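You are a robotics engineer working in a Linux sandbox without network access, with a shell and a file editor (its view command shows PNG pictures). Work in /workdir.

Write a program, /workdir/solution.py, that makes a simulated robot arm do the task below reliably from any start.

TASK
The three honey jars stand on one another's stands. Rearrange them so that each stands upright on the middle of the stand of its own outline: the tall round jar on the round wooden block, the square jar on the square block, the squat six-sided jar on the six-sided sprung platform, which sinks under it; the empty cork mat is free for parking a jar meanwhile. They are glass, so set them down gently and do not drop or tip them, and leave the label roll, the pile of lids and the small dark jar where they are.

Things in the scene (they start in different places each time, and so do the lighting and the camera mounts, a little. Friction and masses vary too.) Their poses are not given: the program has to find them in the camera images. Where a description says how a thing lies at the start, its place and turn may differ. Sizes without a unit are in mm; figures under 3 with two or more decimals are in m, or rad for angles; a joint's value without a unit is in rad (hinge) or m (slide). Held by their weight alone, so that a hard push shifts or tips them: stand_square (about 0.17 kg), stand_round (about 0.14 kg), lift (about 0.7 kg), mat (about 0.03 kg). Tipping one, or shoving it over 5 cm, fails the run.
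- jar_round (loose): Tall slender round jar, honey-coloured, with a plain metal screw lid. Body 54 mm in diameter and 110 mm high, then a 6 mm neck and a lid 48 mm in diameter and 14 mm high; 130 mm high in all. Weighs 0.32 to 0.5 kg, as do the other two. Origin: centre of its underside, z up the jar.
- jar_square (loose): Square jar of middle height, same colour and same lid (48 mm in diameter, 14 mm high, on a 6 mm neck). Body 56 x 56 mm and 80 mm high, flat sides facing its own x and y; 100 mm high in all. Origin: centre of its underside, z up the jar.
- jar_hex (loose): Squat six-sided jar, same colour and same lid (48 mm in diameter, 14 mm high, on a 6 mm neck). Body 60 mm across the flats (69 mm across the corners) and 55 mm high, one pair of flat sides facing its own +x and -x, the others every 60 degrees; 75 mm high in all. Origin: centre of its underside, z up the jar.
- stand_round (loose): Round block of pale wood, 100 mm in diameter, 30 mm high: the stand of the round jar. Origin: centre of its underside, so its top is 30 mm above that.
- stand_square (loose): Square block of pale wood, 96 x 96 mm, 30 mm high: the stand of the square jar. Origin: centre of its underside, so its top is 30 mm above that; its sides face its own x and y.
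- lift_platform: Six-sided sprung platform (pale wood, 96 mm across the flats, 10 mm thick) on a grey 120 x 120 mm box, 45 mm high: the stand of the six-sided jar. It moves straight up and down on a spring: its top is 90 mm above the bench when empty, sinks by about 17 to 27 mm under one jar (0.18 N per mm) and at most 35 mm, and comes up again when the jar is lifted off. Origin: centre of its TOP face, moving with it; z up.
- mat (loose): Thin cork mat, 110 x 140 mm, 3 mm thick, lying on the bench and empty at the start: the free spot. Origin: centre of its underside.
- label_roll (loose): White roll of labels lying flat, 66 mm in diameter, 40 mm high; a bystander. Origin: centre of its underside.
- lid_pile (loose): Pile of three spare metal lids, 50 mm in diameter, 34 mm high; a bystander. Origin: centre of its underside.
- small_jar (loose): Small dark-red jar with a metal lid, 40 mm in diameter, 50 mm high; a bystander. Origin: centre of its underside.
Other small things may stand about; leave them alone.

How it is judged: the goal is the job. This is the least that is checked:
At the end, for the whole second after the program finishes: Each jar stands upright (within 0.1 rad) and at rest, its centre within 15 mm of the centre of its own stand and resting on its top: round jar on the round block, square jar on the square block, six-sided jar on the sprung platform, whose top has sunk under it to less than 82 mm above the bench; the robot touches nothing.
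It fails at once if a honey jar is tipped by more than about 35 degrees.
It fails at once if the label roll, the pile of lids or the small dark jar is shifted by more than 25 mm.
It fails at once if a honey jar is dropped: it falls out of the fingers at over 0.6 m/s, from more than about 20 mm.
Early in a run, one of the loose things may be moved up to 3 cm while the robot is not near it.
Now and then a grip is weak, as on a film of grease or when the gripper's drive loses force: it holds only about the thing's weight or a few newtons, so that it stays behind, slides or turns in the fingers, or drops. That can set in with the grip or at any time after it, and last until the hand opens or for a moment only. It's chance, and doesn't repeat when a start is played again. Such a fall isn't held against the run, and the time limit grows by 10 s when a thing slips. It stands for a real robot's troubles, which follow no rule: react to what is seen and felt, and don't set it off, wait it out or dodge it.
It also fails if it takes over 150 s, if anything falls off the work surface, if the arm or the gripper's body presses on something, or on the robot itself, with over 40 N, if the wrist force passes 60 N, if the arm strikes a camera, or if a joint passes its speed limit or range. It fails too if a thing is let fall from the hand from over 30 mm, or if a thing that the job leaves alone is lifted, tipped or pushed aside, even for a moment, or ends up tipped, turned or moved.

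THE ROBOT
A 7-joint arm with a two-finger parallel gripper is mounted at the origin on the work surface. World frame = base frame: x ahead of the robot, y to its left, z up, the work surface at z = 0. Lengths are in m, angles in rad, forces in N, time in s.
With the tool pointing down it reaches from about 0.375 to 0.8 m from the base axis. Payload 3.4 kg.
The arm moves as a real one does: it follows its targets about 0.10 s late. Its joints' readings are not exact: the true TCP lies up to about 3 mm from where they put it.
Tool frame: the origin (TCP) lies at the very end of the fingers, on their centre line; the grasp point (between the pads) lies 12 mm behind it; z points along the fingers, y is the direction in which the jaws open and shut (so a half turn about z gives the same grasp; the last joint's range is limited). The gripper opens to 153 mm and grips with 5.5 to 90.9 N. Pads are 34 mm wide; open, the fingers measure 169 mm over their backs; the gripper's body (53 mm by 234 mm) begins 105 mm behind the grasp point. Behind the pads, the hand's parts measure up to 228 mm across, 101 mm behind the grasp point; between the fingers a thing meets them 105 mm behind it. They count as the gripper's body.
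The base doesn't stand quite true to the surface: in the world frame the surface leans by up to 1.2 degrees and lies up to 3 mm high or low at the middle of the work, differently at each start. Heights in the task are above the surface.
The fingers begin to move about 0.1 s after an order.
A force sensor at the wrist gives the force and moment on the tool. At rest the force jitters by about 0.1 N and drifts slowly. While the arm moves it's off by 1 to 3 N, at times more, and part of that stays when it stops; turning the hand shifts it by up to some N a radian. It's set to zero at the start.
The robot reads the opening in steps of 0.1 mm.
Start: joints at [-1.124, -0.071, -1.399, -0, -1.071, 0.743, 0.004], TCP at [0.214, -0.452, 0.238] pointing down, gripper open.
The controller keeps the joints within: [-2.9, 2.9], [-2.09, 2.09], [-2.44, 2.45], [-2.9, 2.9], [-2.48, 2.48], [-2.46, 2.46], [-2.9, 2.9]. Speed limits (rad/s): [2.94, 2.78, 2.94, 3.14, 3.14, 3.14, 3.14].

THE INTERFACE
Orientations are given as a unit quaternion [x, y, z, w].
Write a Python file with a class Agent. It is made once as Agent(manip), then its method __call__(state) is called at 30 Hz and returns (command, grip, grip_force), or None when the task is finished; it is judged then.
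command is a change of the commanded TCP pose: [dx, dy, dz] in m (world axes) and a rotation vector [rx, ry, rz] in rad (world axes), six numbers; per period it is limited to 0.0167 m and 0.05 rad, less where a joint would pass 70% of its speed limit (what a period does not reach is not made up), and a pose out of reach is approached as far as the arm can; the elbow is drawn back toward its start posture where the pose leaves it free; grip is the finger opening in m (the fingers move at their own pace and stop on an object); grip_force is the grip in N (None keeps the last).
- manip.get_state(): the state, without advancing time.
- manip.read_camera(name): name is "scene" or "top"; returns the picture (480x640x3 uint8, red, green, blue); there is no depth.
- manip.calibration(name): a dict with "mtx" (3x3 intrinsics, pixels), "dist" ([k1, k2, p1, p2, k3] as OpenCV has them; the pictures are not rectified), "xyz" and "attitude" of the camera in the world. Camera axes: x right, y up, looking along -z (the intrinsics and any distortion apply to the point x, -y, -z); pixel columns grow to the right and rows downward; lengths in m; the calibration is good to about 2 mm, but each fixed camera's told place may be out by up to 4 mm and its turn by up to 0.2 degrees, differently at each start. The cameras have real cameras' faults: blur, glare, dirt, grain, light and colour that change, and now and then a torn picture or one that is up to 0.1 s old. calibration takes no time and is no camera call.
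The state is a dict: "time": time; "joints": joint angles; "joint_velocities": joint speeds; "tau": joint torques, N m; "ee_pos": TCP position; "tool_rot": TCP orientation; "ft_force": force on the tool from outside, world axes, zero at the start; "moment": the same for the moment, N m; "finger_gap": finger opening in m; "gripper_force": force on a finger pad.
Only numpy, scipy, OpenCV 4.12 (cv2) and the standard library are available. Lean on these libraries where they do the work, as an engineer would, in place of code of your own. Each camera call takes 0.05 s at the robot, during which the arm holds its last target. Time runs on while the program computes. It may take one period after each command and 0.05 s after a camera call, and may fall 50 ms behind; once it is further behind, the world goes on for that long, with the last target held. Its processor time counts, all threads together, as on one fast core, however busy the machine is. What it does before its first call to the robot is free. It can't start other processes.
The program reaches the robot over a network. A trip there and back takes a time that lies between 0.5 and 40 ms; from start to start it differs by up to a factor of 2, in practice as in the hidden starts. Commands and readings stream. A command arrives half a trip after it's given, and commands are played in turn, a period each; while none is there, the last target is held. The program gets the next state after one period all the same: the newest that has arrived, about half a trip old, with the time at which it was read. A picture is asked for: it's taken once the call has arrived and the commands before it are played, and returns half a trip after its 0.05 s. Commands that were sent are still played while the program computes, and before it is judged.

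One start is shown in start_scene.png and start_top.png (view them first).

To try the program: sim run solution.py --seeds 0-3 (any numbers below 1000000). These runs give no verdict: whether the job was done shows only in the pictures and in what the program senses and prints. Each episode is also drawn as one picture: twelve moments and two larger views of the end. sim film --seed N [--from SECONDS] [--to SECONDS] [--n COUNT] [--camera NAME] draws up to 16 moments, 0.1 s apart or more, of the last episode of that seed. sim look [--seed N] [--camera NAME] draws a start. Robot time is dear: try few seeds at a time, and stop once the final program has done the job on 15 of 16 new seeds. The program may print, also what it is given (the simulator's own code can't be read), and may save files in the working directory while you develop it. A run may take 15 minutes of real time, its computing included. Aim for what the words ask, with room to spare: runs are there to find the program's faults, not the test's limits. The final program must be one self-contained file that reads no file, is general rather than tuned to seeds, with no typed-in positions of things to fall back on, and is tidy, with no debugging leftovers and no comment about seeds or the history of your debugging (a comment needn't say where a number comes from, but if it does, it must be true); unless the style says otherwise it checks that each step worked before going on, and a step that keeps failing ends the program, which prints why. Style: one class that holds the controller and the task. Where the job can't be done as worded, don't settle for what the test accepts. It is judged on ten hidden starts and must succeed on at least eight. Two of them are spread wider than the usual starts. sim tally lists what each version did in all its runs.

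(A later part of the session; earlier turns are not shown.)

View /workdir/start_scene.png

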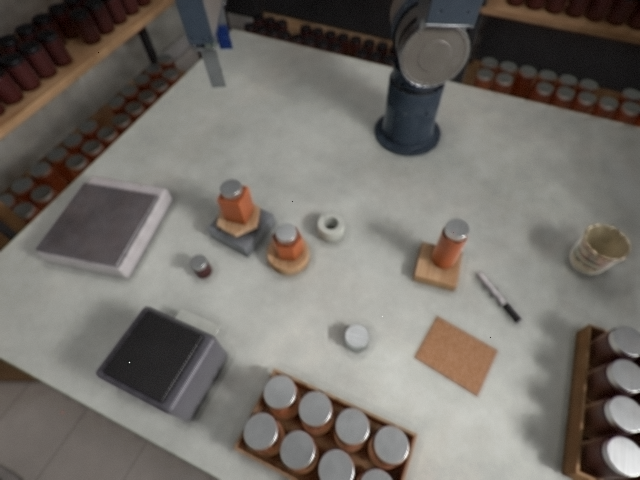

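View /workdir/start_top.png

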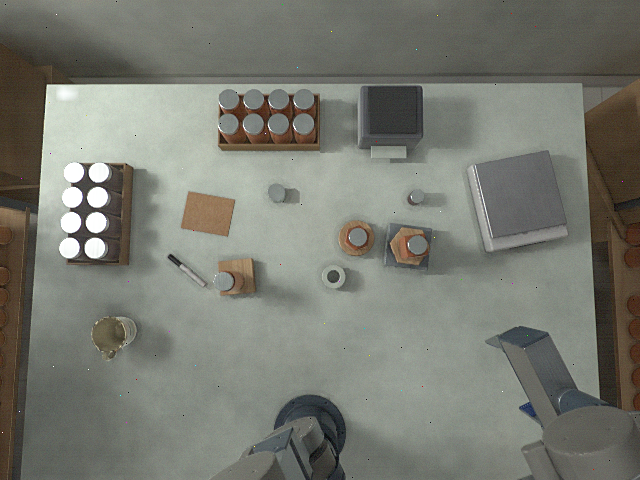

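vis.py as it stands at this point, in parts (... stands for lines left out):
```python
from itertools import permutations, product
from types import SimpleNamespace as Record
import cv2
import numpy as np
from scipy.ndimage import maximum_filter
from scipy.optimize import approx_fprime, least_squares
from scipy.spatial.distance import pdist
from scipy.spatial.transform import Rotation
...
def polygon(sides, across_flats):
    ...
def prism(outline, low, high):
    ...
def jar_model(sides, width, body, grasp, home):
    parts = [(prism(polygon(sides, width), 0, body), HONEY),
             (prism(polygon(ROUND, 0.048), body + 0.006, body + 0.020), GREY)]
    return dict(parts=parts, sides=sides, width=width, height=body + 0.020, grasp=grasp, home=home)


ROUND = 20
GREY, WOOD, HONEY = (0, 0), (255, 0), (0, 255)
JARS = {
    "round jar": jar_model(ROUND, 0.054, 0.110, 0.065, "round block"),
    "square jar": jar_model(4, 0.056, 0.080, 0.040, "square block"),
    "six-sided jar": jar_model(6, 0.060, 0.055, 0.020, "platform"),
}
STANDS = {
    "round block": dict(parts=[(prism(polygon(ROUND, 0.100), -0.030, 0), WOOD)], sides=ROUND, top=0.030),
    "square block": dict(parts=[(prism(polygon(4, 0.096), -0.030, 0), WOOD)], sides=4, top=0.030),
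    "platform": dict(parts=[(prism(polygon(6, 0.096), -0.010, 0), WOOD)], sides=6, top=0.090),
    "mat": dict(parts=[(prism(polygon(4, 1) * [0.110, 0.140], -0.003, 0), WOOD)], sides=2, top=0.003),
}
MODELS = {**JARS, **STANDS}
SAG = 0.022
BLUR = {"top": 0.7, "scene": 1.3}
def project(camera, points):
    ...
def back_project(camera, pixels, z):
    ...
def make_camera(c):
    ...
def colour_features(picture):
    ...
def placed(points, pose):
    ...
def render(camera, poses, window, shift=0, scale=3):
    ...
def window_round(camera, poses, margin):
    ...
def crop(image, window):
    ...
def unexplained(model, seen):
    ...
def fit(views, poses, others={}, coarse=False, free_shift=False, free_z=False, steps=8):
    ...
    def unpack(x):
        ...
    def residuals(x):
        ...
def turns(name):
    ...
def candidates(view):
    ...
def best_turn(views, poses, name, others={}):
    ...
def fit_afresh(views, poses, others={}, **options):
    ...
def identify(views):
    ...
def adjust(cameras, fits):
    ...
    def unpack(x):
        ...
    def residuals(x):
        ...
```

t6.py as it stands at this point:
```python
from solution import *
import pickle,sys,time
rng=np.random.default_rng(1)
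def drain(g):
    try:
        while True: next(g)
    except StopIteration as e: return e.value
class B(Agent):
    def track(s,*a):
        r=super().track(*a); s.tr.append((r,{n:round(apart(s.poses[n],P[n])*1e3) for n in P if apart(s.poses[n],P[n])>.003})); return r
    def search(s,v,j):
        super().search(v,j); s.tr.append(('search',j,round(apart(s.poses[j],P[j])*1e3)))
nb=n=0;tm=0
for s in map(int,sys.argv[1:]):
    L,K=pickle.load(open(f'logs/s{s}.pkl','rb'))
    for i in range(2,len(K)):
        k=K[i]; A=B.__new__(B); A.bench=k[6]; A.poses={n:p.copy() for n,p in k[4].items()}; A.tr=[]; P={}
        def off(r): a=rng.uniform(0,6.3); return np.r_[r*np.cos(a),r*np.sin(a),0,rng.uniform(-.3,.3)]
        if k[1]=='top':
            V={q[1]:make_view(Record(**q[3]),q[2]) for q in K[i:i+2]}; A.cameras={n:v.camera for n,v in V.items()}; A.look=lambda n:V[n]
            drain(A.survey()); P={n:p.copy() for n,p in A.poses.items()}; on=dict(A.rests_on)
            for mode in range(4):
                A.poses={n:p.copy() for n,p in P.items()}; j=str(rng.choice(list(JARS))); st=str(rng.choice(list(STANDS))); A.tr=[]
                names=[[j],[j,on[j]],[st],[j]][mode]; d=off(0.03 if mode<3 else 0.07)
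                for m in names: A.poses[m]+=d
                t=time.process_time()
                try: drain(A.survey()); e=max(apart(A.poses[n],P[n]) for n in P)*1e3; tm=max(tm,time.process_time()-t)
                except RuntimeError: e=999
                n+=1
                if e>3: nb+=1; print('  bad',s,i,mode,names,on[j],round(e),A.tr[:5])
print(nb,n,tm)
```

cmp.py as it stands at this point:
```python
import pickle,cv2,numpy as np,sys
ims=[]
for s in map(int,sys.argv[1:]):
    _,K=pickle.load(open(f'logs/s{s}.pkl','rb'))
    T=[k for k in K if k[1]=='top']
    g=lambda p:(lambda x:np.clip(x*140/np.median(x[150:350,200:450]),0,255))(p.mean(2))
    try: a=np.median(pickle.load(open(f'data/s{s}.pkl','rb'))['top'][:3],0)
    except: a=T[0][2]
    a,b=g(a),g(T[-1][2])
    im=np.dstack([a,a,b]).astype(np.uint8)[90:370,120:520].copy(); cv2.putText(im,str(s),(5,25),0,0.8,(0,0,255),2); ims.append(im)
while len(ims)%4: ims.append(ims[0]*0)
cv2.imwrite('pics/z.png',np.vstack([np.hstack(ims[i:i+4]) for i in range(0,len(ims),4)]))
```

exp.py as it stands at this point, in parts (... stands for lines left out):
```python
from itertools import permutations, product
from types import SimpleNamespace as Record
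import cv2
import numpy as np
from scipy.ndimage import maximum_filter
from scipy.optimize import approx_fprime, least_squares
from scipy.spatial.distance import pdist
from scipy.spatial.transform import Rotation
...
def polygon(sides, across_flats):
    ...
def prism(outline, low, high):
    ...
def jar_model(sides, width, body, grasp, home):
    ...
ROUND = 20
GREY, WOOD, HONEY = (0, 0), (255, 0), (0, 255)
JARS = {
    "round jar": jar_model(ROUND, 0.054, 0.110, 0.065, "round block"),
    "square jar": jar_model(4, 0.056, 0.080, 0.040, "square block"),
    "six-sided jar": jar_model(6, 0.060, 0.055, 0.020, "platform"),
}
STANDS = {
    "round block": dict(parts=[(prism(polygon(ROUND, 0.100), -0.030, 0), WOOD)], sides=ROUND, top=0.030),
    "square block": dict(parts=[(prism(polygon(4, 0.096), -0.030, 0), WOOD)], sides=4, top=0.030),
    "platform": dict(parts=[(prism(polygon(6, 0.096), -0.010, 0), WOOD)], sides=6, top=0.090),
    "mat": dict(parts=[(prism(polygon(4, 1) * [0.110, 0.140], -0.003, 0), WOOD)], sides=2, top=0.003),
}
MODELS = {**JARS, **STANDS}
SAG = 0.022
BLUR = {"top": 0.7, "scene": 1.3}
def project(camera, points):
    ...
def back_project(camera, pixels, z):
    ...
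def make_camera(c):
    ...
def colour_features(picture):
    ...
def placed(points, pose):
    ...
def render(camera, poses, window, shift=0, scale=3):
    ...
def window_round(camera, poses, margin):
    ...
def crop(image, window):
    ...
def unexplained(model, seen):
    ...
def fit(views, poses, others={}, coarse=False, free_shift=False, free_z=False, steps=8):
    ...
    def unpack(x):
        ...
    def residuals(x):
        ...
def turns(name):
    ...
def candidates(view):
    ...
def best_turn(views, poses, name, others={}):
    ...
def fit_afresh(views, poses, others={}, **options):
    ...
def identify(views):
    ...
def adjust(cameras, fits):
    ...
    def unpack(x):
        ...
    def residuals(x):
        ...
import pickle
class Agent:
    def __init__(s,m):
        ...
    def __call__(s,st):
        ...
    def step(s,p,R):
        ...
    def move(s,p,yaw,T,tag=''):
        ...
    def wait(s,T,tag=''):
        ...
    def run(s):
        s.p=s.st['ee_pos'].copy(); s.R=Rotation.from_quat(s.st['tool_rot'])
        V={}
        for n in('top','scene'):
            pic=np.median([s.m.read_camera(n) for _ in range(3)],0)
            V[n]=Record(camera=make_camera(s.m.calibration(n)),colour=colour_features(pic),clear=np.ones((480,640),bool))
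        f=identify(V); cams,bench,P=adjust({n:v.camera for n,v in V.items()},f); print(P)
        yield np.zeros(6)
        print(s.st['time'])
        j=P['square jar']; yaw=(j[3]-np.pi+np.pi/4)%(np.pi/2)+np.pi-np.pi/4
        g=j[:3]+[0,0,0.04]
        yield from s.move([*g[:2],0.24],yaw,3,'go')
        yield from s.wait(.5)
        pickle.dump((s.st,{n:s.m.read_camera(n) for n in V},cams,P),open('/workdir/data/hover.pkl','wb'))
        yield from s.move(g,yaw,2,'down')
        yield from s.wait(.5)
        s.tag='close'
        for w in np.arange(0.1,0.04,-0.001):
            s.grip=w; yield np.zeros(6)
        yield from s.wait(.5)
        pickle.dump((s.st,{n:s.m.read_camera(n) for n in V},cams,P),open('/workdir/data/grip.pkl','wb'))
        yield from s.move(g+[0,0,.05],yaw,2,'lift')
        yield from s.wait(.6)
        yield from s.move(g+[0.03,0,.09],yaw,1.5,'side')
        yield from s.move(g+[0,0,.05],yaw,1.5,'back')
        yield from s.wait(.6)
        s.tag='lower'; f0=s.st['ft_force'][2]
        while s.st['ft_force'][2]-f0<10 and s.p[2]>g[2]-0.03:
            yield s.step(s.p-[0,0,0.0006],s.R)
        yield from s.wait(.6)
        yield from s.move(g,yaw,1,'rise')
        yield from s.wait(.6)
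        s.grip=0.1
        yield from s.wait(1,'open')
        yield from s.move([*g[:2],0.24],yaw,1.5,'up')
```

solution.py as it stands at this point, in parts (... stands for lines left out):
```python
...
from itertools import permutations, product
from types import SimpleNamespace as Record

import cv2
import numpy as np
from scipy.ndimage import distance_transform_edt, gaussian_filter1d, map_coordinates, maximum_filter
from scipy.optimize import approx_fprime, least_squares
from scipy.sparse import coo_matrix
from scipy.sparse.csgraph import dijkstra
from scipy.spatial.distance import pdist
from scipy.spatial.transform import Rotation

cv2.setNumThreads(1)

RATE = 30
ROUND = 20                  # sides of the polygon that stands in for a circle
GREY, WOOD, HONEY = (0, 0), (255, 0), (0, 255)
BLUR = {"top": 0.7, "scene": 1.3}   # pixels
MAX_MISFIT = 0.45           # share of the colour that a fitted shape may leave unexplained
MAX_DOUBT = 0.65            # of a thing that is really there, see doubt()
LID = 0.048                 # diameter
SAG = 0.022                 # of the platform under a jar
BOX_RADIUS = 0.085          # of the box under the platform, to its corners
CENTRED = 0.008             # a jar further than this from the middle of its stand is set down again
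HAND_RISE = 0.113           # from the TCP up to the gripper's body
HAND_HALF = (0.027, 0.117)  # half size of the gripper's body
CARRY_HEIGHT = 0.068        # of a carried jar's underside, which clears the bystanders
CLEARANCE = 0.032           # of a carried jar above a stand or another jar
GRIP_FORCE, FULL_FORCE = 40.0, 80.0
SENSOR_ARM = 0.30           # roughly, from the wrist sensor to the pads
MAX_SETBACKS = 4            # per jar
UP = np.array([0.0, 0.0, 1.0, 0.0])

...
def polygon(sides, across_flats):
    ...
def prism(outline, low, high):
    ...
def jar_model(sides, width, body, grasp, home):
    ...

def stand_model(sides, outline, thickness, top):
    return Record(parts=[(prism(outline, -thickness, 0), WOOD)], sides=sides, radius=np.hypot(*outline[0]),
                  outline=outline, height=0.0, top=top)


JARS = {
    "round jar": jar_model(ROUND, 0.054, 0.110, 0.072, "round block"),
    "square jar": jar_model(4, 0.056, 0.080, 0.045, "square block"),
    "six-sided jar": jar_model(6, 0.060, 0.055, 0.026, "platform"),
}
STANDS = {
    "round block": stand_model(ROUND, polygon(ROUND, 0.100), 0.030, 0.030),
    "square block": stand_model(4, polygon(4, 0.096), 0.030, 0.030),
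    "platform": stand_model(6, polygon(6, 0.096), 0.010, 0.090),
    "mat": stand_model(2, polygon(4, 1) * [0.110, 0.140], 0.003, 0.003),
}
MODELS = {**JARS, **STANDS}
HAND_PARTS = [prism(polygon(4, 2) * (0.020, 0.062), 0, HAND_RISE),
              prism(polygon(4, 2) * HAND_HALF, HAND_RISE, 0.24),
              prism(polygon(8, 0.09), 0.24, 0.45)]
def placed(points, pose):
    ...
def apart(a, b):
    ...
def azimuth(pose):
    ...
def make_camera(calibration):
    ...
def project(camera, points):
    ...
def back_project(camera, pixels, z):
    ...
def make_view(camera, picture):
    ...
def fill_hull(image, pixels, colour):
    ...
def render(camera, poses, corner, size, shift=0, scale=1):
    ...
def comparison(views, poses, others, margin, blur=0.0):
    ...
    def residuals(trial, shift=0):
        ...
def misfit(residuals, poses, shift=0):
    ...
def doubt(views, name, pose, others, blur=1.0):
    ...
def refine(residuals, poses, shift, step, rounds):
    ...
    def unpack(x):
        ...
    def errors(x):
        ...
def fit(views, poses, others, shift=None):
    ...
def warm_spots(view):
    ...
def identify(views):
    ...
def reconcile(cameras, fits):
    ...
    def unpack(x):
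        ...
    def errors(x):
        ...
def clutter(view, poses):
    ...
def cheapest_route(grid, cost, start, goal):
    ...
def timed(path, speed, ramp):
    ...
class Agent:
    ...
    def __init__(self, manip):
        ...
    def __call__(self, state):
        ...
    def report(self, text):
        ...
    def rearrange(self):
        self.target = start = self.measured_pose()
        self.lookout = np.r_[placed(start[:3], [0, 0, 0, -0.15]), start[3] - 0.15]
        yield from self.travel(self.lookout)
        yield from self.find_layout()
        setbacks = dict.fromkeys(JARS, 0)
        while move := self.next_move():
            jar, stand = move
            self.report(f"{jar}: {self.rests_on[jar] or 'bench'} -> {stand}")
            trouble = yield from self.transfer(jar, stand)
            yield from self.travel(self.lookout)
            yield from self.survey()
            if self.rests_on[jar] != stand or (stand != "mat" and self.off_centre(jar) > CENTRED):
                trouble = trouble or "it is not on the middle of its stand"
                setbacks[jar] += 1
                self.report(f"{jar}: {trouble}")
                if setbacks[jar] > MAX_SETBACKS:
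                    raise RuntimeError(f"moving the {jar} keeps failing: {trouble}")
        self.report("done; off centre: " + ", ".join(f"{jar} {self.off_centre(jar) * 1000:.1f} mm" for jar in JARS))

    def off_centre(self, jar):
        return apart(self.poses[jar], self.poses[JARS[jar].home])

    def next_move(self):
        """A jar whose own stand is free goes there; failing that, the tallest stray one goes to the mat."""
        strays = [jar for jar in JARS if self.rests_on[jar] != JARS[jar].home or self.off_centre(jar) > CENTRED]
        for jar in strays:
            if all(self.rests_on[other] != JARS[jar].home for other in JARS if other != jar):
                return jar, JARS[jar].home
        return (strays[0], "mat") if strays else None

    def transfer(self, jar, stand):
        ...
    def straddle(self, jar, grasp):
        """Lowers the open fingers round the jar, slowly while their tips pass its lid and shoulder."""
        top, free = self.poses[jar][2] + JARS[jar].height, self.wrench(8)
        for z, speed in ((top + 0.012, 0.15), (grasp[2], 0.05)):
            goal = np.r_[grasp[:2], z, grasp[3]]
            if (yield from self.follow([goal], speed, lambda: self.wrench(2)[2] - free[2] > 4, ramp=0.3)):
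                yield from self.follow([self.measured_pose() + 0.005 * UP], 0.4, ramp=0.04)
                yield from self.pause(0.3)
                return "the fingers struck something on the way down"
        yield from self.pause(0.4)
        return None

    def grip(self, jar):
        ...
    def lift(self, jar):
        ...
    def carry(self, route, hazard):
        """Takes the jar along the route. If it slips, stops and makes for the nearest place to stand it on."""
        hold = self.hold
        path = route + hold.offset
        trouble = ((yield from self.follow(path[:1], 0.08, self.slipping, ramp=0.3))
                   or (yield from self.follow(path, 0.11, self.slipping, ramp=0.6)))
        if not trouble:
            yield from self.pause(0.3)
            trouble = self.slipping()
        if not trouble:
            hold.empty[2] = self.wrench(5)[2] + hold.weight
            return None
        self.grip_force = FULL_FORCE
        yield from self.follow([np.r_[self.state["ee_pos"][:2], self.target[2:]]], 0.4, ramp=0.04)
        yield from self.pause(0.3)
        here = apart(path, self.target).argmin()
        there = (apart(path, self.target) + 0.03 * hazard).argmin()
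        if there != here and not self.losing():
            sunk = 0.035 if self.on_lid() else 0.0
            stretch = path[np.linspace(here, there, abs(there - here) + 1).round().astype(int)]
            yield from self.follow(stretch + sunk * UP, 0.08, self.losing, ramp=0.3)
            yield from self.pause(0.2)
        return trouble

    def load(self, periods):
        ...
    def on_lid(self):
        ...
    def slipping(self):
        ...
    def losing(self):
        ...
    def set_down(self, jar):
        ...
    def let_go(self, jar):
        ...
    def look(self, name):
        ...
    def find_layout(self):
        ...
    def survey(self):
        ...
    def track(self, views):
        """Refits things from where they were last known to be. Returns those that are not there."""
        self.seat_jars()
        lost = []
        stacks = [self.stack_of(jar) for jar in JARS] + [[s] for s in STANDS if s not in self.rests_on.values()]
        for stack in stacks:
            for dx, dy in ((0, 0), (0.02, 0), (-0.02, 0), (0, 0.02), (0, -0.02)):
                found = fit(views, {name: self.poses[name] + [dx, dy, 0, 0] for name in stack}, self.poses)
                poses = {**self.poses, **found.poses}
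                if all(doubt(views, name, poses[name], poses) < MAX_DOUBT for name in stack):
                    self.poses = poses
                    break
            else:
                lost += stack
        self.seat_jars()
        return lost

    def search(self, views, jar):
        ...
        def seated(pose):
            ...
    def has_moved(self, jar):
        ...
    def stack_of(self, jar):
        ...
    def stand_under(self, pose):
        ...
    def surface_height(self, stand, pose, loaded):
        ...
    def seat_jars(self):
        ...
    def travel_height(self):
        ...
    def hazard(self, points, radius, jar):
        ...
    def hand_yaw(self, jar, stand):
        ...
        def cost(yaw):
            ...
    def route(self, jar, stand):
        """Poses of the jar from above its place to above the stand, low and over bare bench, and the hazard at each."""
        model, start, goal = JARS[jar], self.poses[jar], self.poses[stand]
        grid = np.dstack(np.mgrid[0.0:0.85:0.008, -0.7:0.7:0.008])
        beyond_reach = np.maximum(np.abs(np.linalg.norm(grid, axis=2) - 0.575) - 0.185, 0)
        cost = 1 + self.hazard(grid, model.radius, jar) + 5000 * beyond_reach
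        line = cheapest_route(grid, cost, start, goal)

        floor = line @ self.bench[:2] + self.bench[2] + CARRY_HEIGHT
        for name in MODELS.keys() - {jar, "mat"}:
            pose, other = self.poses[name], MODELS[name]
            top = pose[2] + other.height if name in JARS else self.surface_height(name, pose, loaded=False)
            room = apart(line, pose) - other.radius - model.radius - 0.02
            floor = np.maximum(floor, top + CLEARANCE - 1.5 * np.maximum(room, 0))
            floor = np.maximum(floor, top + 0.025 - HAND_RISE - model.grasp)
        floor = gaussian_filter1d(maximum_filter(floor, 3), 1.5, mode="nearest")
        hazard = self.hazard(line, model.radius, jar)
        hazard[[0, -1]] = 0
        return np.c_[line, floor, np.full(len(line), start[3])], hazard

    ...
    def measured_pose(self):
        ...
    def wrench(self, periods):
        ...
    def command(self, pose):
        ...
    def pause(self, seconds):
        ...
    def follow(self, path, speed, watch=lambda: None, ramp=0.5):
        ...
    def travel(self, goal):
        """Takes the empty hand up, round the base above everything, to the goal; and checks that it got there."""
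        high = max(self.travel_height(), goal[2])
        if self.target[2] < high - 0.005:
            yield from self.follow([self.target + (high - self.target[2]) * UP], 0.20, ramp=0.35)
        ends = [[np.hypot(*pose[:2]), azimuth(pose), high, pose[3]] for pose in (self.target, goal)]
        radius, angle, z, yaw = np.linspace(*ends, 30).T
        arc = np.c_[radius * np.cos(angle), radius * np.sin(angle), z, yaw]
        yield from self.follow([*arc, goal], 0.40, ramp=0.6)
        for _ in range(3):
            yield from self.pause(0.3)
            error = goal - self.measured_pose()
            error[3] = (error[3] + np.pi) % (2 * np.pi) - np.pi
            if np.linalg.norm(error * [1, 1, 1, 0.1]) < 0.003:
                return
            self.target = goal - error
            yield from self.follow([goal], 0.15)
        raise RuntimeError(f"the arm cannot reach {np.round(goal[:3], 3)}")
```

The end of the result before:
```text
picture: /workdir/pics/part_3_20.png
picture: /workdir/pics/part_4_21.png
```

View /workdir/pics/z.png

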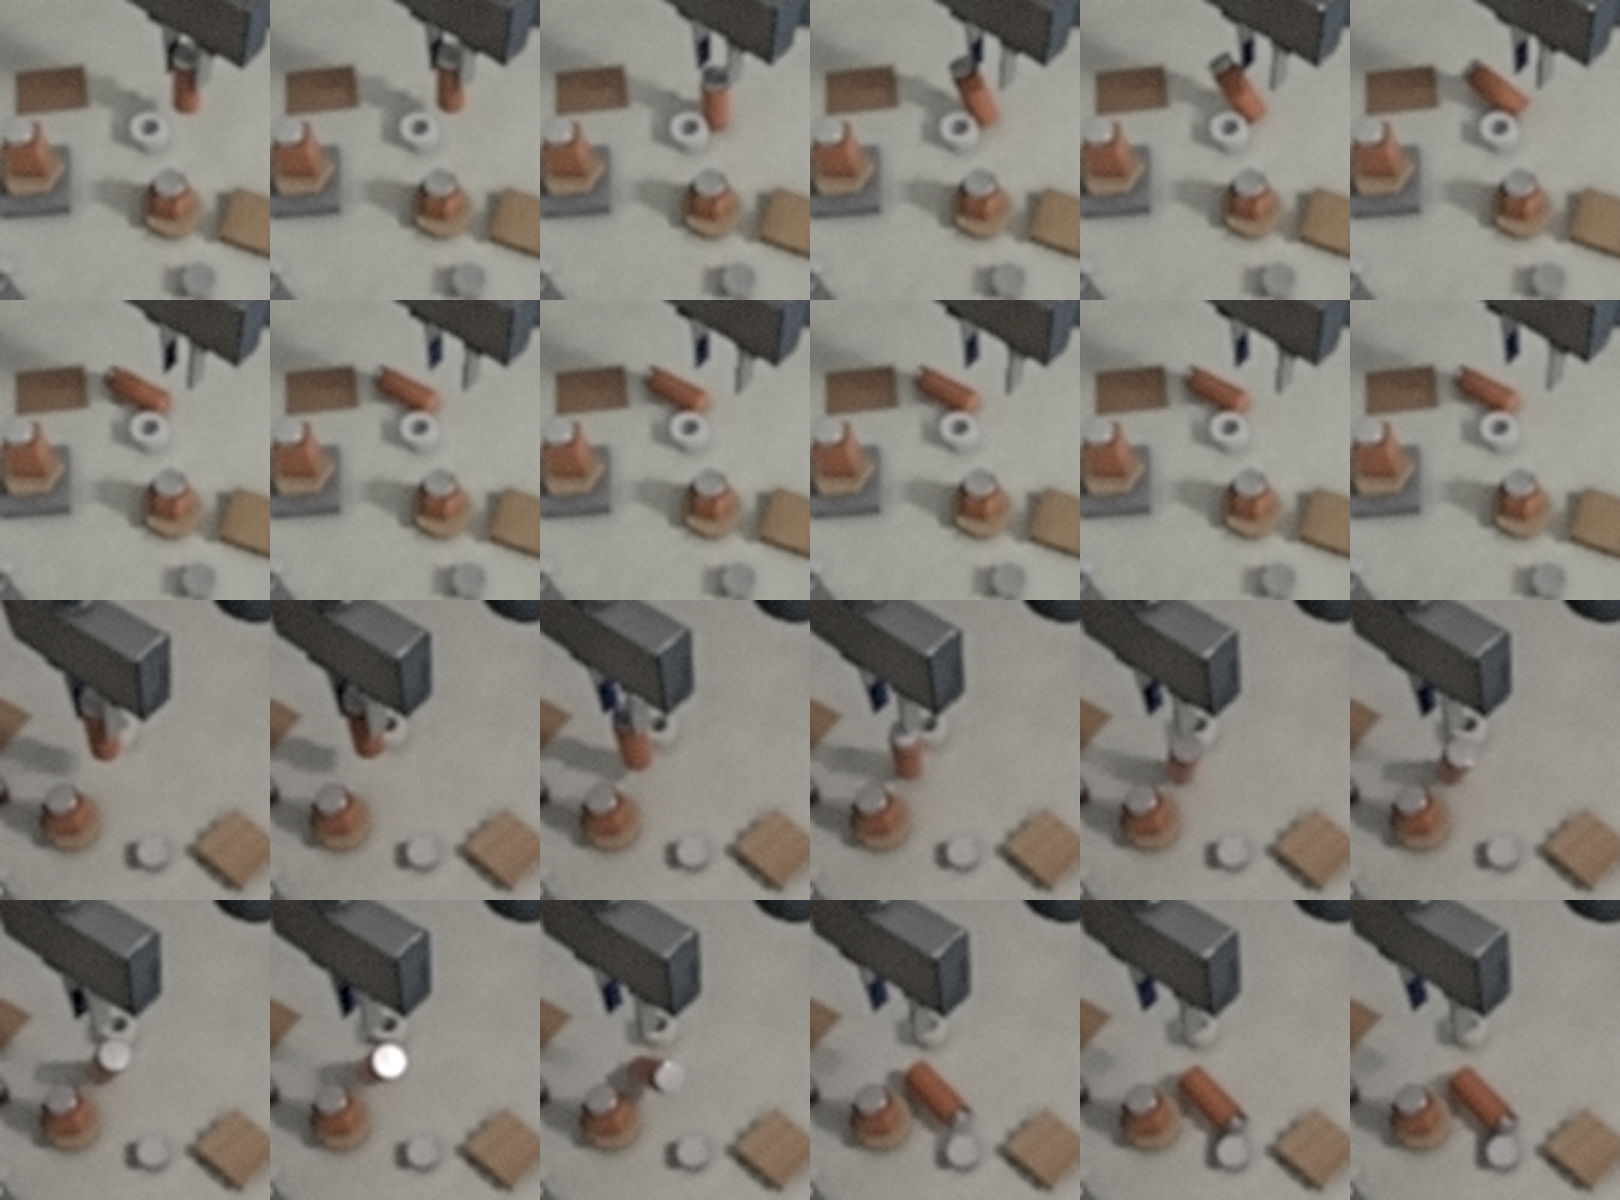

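```bash
cd /workdir; python3 - <<'E'
s=open('solution.py').read()
def rep(a,b):
    global s
    assert s.count(a)==1,(s.count(a),a)
    s=s.replace(a,b)
rep("0.110, 0.072,","0.110, 0.056,")
rep("0.080, 0.045,","0.080, 0.040,")
rep("0.055, 0.026,","0.055, 0.024,")
rep("CARRY_HEIGHT = 0.068","CARRY_HEIGHT = 0.065")
rep("- 0.575) - 0.185","- 0.575) - 0.195")
rep('''            room = apart(line, pose) - other.radius - model.radius - 0.02
            floor = np.maximum(floor, top + CLEARANCE - 1.5 * np.maximum(room, 0))
            floor = np.maximum(floor, top + 0.025 - HAND_RISE - model.grasp)
        floor = gaussian_filter1d(maximum_filter(floor, 3), 1.5, mode="nearest")
''','''            over = apart(line, pose) < other.radius + model.radius + 0.022
            floor = np.maximum(floor, np.where(over, top + CLEARANCE, top + 0.025 - HAND_RISE - model.grasp))
        floor = gaussian_filter1d(maximum_filter(floor, 5), 1.3, mode="nearest")
''')
rep('''                if all(doubt(views, name, poses[name], poses) < MAX_DOUBT for name in stack):
''','''                if found.misfit < MAX_MISFIT and all(
                        apart(poses[name], self.poses[name]) < 0.04 and doubt(views, name, poses[name], poses) < MAX_DOUBT
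                        for name in stack):
''')
rep("sunk = 0.035 if","sunk = 0.040 if")
open('solution.py','w').write(s)
E
export OMP_NUM_THREADS=1; for a in "0 1 2 10" "3 4 11 14" "5 6 7 12" "8 9 16 17"; do python3 t6.py $a > "t7_${a// /}.txt" 2>&1 & done; wait; cat t7_*.txt
cat > t8.py <<'E'
from solution import *
import pickle,sys
ims=[]
for s in map(int,sys.argv[1:]):
    L,K=pickle.load(open(f'logs/s{s}.pkl','rb'))
    I=[i for i in range(2,len(K)) if K[i][1]=='top']
    for i in I[:4]:
        k=K[i]; A=Agent.__new__(Agent); A.bench=k[6]; A.poses={n:p.copy() for n,p in k[4].items()}
        V={q[1]:make_view(Record(**q[3]),q[2]) for q in K[i:i+2]}; A.cameras={n:v.camera for n,v in V.items()}; A.look=lambda n:V[n]
        list(A.survey()); j,st=A.next_move(); r,h=A.route(j,st); im=cv2.resize(k[2][...,::-1],None,fx=1,fy=1)
        c=A.cameras['top']
        for p in r:
            u=project(c,np.r_[p[:2],0.03])[0]; cv2.circle(im,np.int32(u),1,(0,0,255) if p[2]>0.085 else (0,160,0),-1)
        y=A.hand_yaw(j,st)
        for e in(r[0],r[-1]): cv2.polylines(im,[np.int32(project(c,placed(prism(polygon(4,2)*HAND_HALF,0,0)[:4],np.r_[e[:2],.03,y])))],True,(255,0,0))
        ims.append(im[110:350,130:530])
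cv2.imwrite('pics/z.png',np.vstack([np.hstack(ims[i:i+4]) for i in range(0,len(ims),4)]))
E
python3 t8.py 1 7 11 13 14 16
```

View /workdir/pics/z.png

```text
0 80 3.9394210530000002
0 88 3.591248802999999
  bad 6 14 1 ['round jar', 'round block'] round block 51 [([], {'round jar': 50, 'round block': 4}), ([], {'round jar': 51, 'round block': 3})]
1 80 3.850734722999988
0 92 2.571840051999999
```

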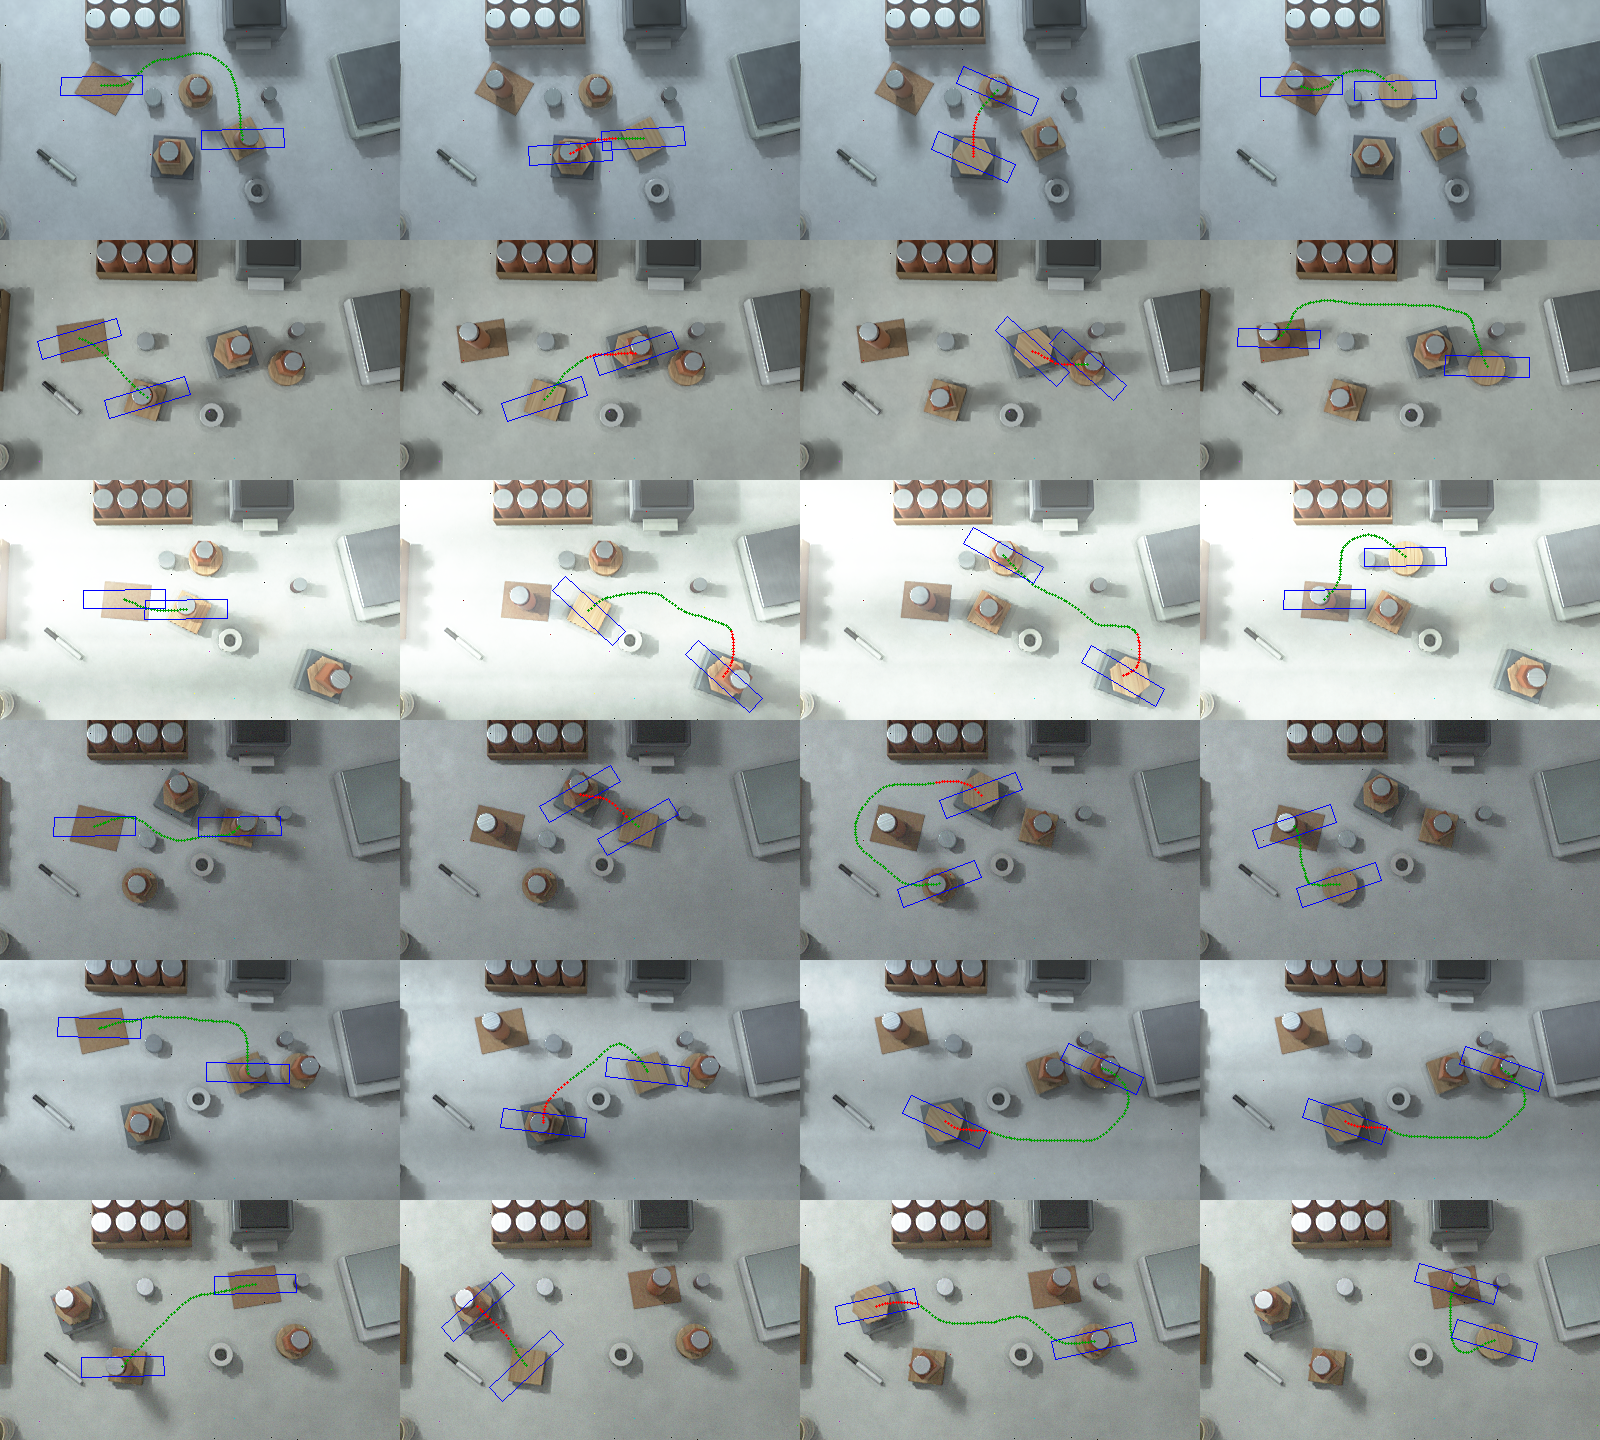

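```bash
cd /workdir; python3 - <<'E'
s=open('solution.py').read()
def rep(a,b):
    global s
    assert s.count(a)==1,(s.count(a),a)
    s=s.replace(a,b)
rep('''        cost = 1 + self.hazard(grid, model.radius, jar) + 5000 * beyond_reach
''','''        # Outside the patch between the base and the job's things, what is seen may be too tall to pass over.
        outside = Delaunay([(0, 0)] + [pose[:2] for pose in self.poses.values()]).find_simplex(grid) < 0
        cost = 1 + self.hazard(grid, model.radius, jar) * np.where(outside, 20, 1) + 20000 * beyond_reach
''')
rep("from scipy.spatial.distance","from scipy.spatial import Delaunay\nfrom scipy.spatial.distance")
open('solution.py','w').write(s)
from solution import *
import pickle
st,pics,cams,P=pickle.load(open('data/hover.pkl','rb'))
for nm,a,b in [('printer',(426,130),(151,291)),('printer',(376,130),(193,318)),('cratelid',(312,122),(279,375)),('scale',(472,162),(130,247))]:
    r=least_squares(lambda p:np.r_[project(cams['top'],p)[0]-a,project(cams['scene'],p)[0]-b],[.7,0,.05]); print(nm,r.x.round(3),r.fun.round(1))
E
OMP_NUM_THREADS=1 python3 t8.py 1 7 9 13 14 6
```

View /workdir/pics/z.png

```text
printer [ 0.802 -0.287  0.114] [-0.5  0.4 -0.4 -0. ]
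printer [ 0.81  -0.17   0.116] [ 5.8 -3.7  4.7  0.2]
cratelid [0.832 0.015 0.086] [ 1.6 -0.7  1.2  0.1]
scale [ 0.728 -0.423  0.073] [-0.5  0.4 -0.5 -0. ]
```

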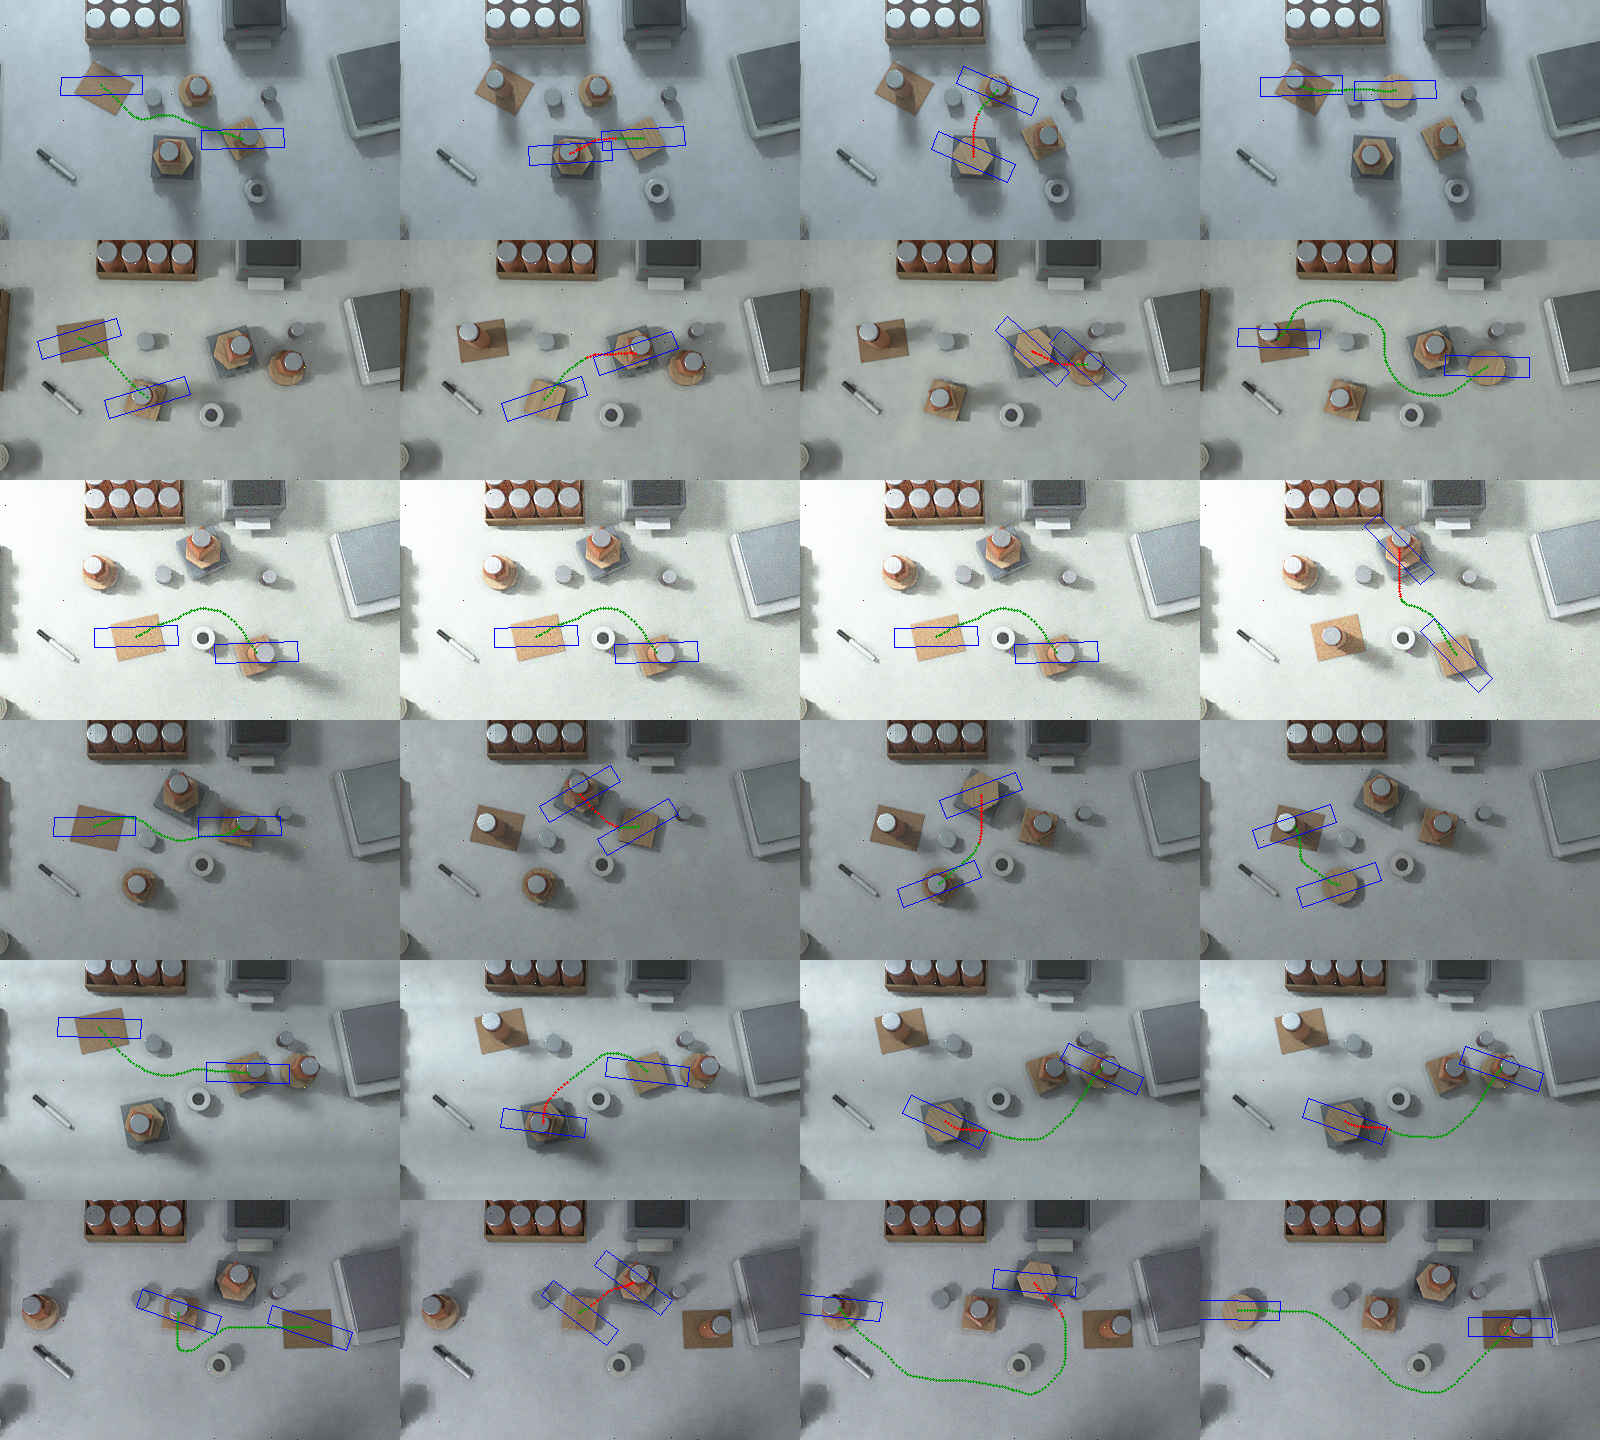

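```bash
cd /workdir; python3 - <<'E'
s=open('solution.py').read()
def rep(a,b):
    global s
    assert s.count(a)==1,(s.count(a),a)
    s=s.replace(a,b)
rep('''            yield from self.pause(0.3)
            trouble = self.slipping()
''','''            yield from self.arrive(path[-1])
            trouble = self.slipping()
''')
rep('''0.40, ramp=0.6)
''','''0.40, ramp=0.6)
        yield from self.arrive(goal)

    def arrive(self, goal):
        """Lets the arm settle and makes up for what it fell short."""
''')
rep('''"""Takes the empty hand up, round the base above everything, to the goal; and checks that it got there."""''','''"""Takes the empty hand up and round the base, above everything, to the goal."""''')
rep('''if self.rests_on[jar] != stand or (stand != "mat" and self.off_centre(jar) > CENTRED):''','''if not self.stands_on(jar, stand):''')
rep('''f"{jar} {self.off_centre(jar) * 1000:.1f} mm" for jar in JARS))''','''
            f"{jar} {apart(self.poses[jar], self.poses[JARS[jar].home]) * 1000:.1f} mm" for jar in JARS))''')
rep('''    def off_centre(self, jar):
        return apart(self.poses[jar], self.poses[JARS[jar].home])
''','''    def stands_on(self, jar, stand):
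        """Anywhere on the mat, or on the middle of a stand."""
        tolerance = CENTRED if self.state["time"] < LATE else 1.5 * CENTRED
        return self.rests_on[jar] == stand and (stand == "mat" or apart(self.poses[jar], self.poses[stand]) < tolerance)
''')
rep("if self.rests_on[jar] != JARS[jar].home or self.off_centre(jar) > CENTRED]","if not self.stands_on(jar, JARS[jar].home)]")
rep("HAND_RISE = ","LATE = 125.0                # after this time there is little left for setting a jar down again\nHAND_RISE = ")
open('solution.py','w').write(s)
E
(cat solution.py; cat <<'E'
_B=Agent
class Agent(_B):
    def rearrange(s):
        s.target=s.measured_pose()
        for r,az,z,dy in [(0.37,-1.1,0.238,0),(0.37,-1.1,0.085,1.9),(0.37,-1.1,0.238,-2.2),(0.79,-1.1,0.238,-2.2),(0.79,-1.1,0.14,0)]:
            g=np.array([r*np.cos(az),r*np.sin(az),z,az+np.pi+dy])
            yield from s.follow([g],0.35); yield from s.pause(0.4)
            print(r,z,np.round(s.measured_pose()-g,4),np.round(s.state['joints'],2))
E
) > exp.py; sim run exp.py --seeds 3
(cat solution.py wrap.py; echo "PLAN={0:('drop',0.6),1:('blip',0.3),3:('blip',0.5)}"; cat inj.py) > dev.py; bash dev2.sh 23-25
```

```text
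seed 3: ran (14.47 s)
  peaks (forces smoothed over 0.04 s; joint_speed as a share of its limit): {'wrist_N': 1.84, 'joint_speed': 0.51}
  printed:
    0.37 0.238 [ 0.0004 -0.0008  0.0003 -0.0001] [-1.1  -0.44 -1.68  0.   -1.26  0.64  0.  ]
    0.37 0.085 [ 0.0001 -0.0004  0.0008 -0.0002] [-1.1  -0.43 -1.99 -0.   -1.17  0.41 -1.89]
    0.37 0.238 [ 2.0000e-04 -6.0000e-04  8.0000e-04  6.2834e+00] [-1.1  -0.44 -1.68 -0.   -1.26  0.64  2.2 ]
    0.79 0.238 [-1.0000e-04  2.0000e-04  2.1000e-03  6.2832e+00] [-1.1   0.9  -0.35 -0.   -0.49  1.4   2.2 ]
    0.79 0.14 [ 0.0001 -0.0005  0.001  -0.0001] [-1.1   0.85 -0.58 -0.   -0.53  1.18  0.  ]
seed 3 drawn, picture: /workdir/pics/film_43_3.png
1 run
seed 23: ran (146.77 s, 6.83 s of it while the program computed)
  peaks (forces smoothed over 0.04 s; joint_speed as a share of its limit): {'wrist_N': 26.98, 'joint_speed': 0.26}
  printed:
      4.4 s  round jar: square block -> mat
           INJECT drop 15.7
           track [] {'mat': [-3.9, 1.3], 'round jar': [-13.7, 2.6]}
     21.3 s  round jar: the grip went weak
     21.3 s  square jar: platform -> square block
           INJECT blip 33.2
     43.0 s  square jar: the grip went weak
     43.0 s  square jar: bench -> square block
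     66.0 s  six-sided jar: round block -> platform
           INJECT blip 77.7
     83.4 s  six-sided jar: the grip went weak
     83.4 s  round jar: bench -> round block
           track [] {'round jar': [7.7, -3.2]}
    104.1 s  round jar: it is not on the middle of its stand
    104.1 s  round jar: round block -> round block
    121.7 s  six-sided jar: mat -> platform
    145.3 s  done; off centre: round jar 0.5 mm, square jar 0.9 mm, six-sided jar 1.7 mm
seed 24: ran (128.07 s, 5.78 s of it while the program computed)
  peaks (forces smoothed over 0.04 s; joint_speed as a share of its limit): {'wrist_N': 29.73, 'joint_speed': 0.31}
  printed:
      4.8 s  round jar: square block -> mat
           INJECT drop 17.6
           track [] {'round jar': [-10.4, -1.2]}
     23.6 s  round jar: the grip went weak
     23.6 s  square jar: platform -> square block
           INJECT blip 35.8
     44.5 s  square jar: the grip went weak
     44.5 s  square jar: bench -> square block
     67.3 s  six-sided jar: round block -> platform
           INJECT blip 78.7
           track [] {'six-sided jar': [-21.6, 7.6]}
     84.3 s  six-sided jar: the grip went weak
     84.3 s  round jar: bench -> round block
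    106.3 s  six-sided jar: bench -> platform
    126.6 s  done; off centre: round jar 3.1 mm, square jar 1.0 mm, six-sided jar 2.4 mm
seed 25: ran (131.76 s, 5.97 s of it while the program computed)
  peaks (forces smoothed over 0.04 s; joint_speed as a share of its limit): {'wrist_N': 12.26, 'joint_speed': 0.23}
  printed:
      4.7 s  round jar: square block -> mat
           INJECT drop 17.9
           track [] {'round jar': [-7.0, -1.0]}
     22.8 s  round jar: the grip went weak
     22.8 s  square jar: platform -> square block
           INJECT blip 35.1
     44.6 s  square jar: the grip went weak
     44.6 s  square jar: platform -> square block
     68.8 s  six-sided jar: round block -> platform
           INJECT blip 80.4
           track [] {'six-sided jar': [2.0, -14.2]}
     86.6 s  six-sided jar: the grip went weak
     86.6 s  round jar: bench -> round block
    108.0 s  six-sided jar: bench -> platform
    130.1 s  done; off centre: round jar 0.9 mm, square jar 1.1 mm, six-sided jar 2.5 mm
seed 23 drawn, picture: /workdir/pics/film_46_23.png
seed 24 drawn, picture: /workdir/pics/film_46_24.png
seed 25 drawn, picture: /workdir/pics/film_46_25.png
3 run
```

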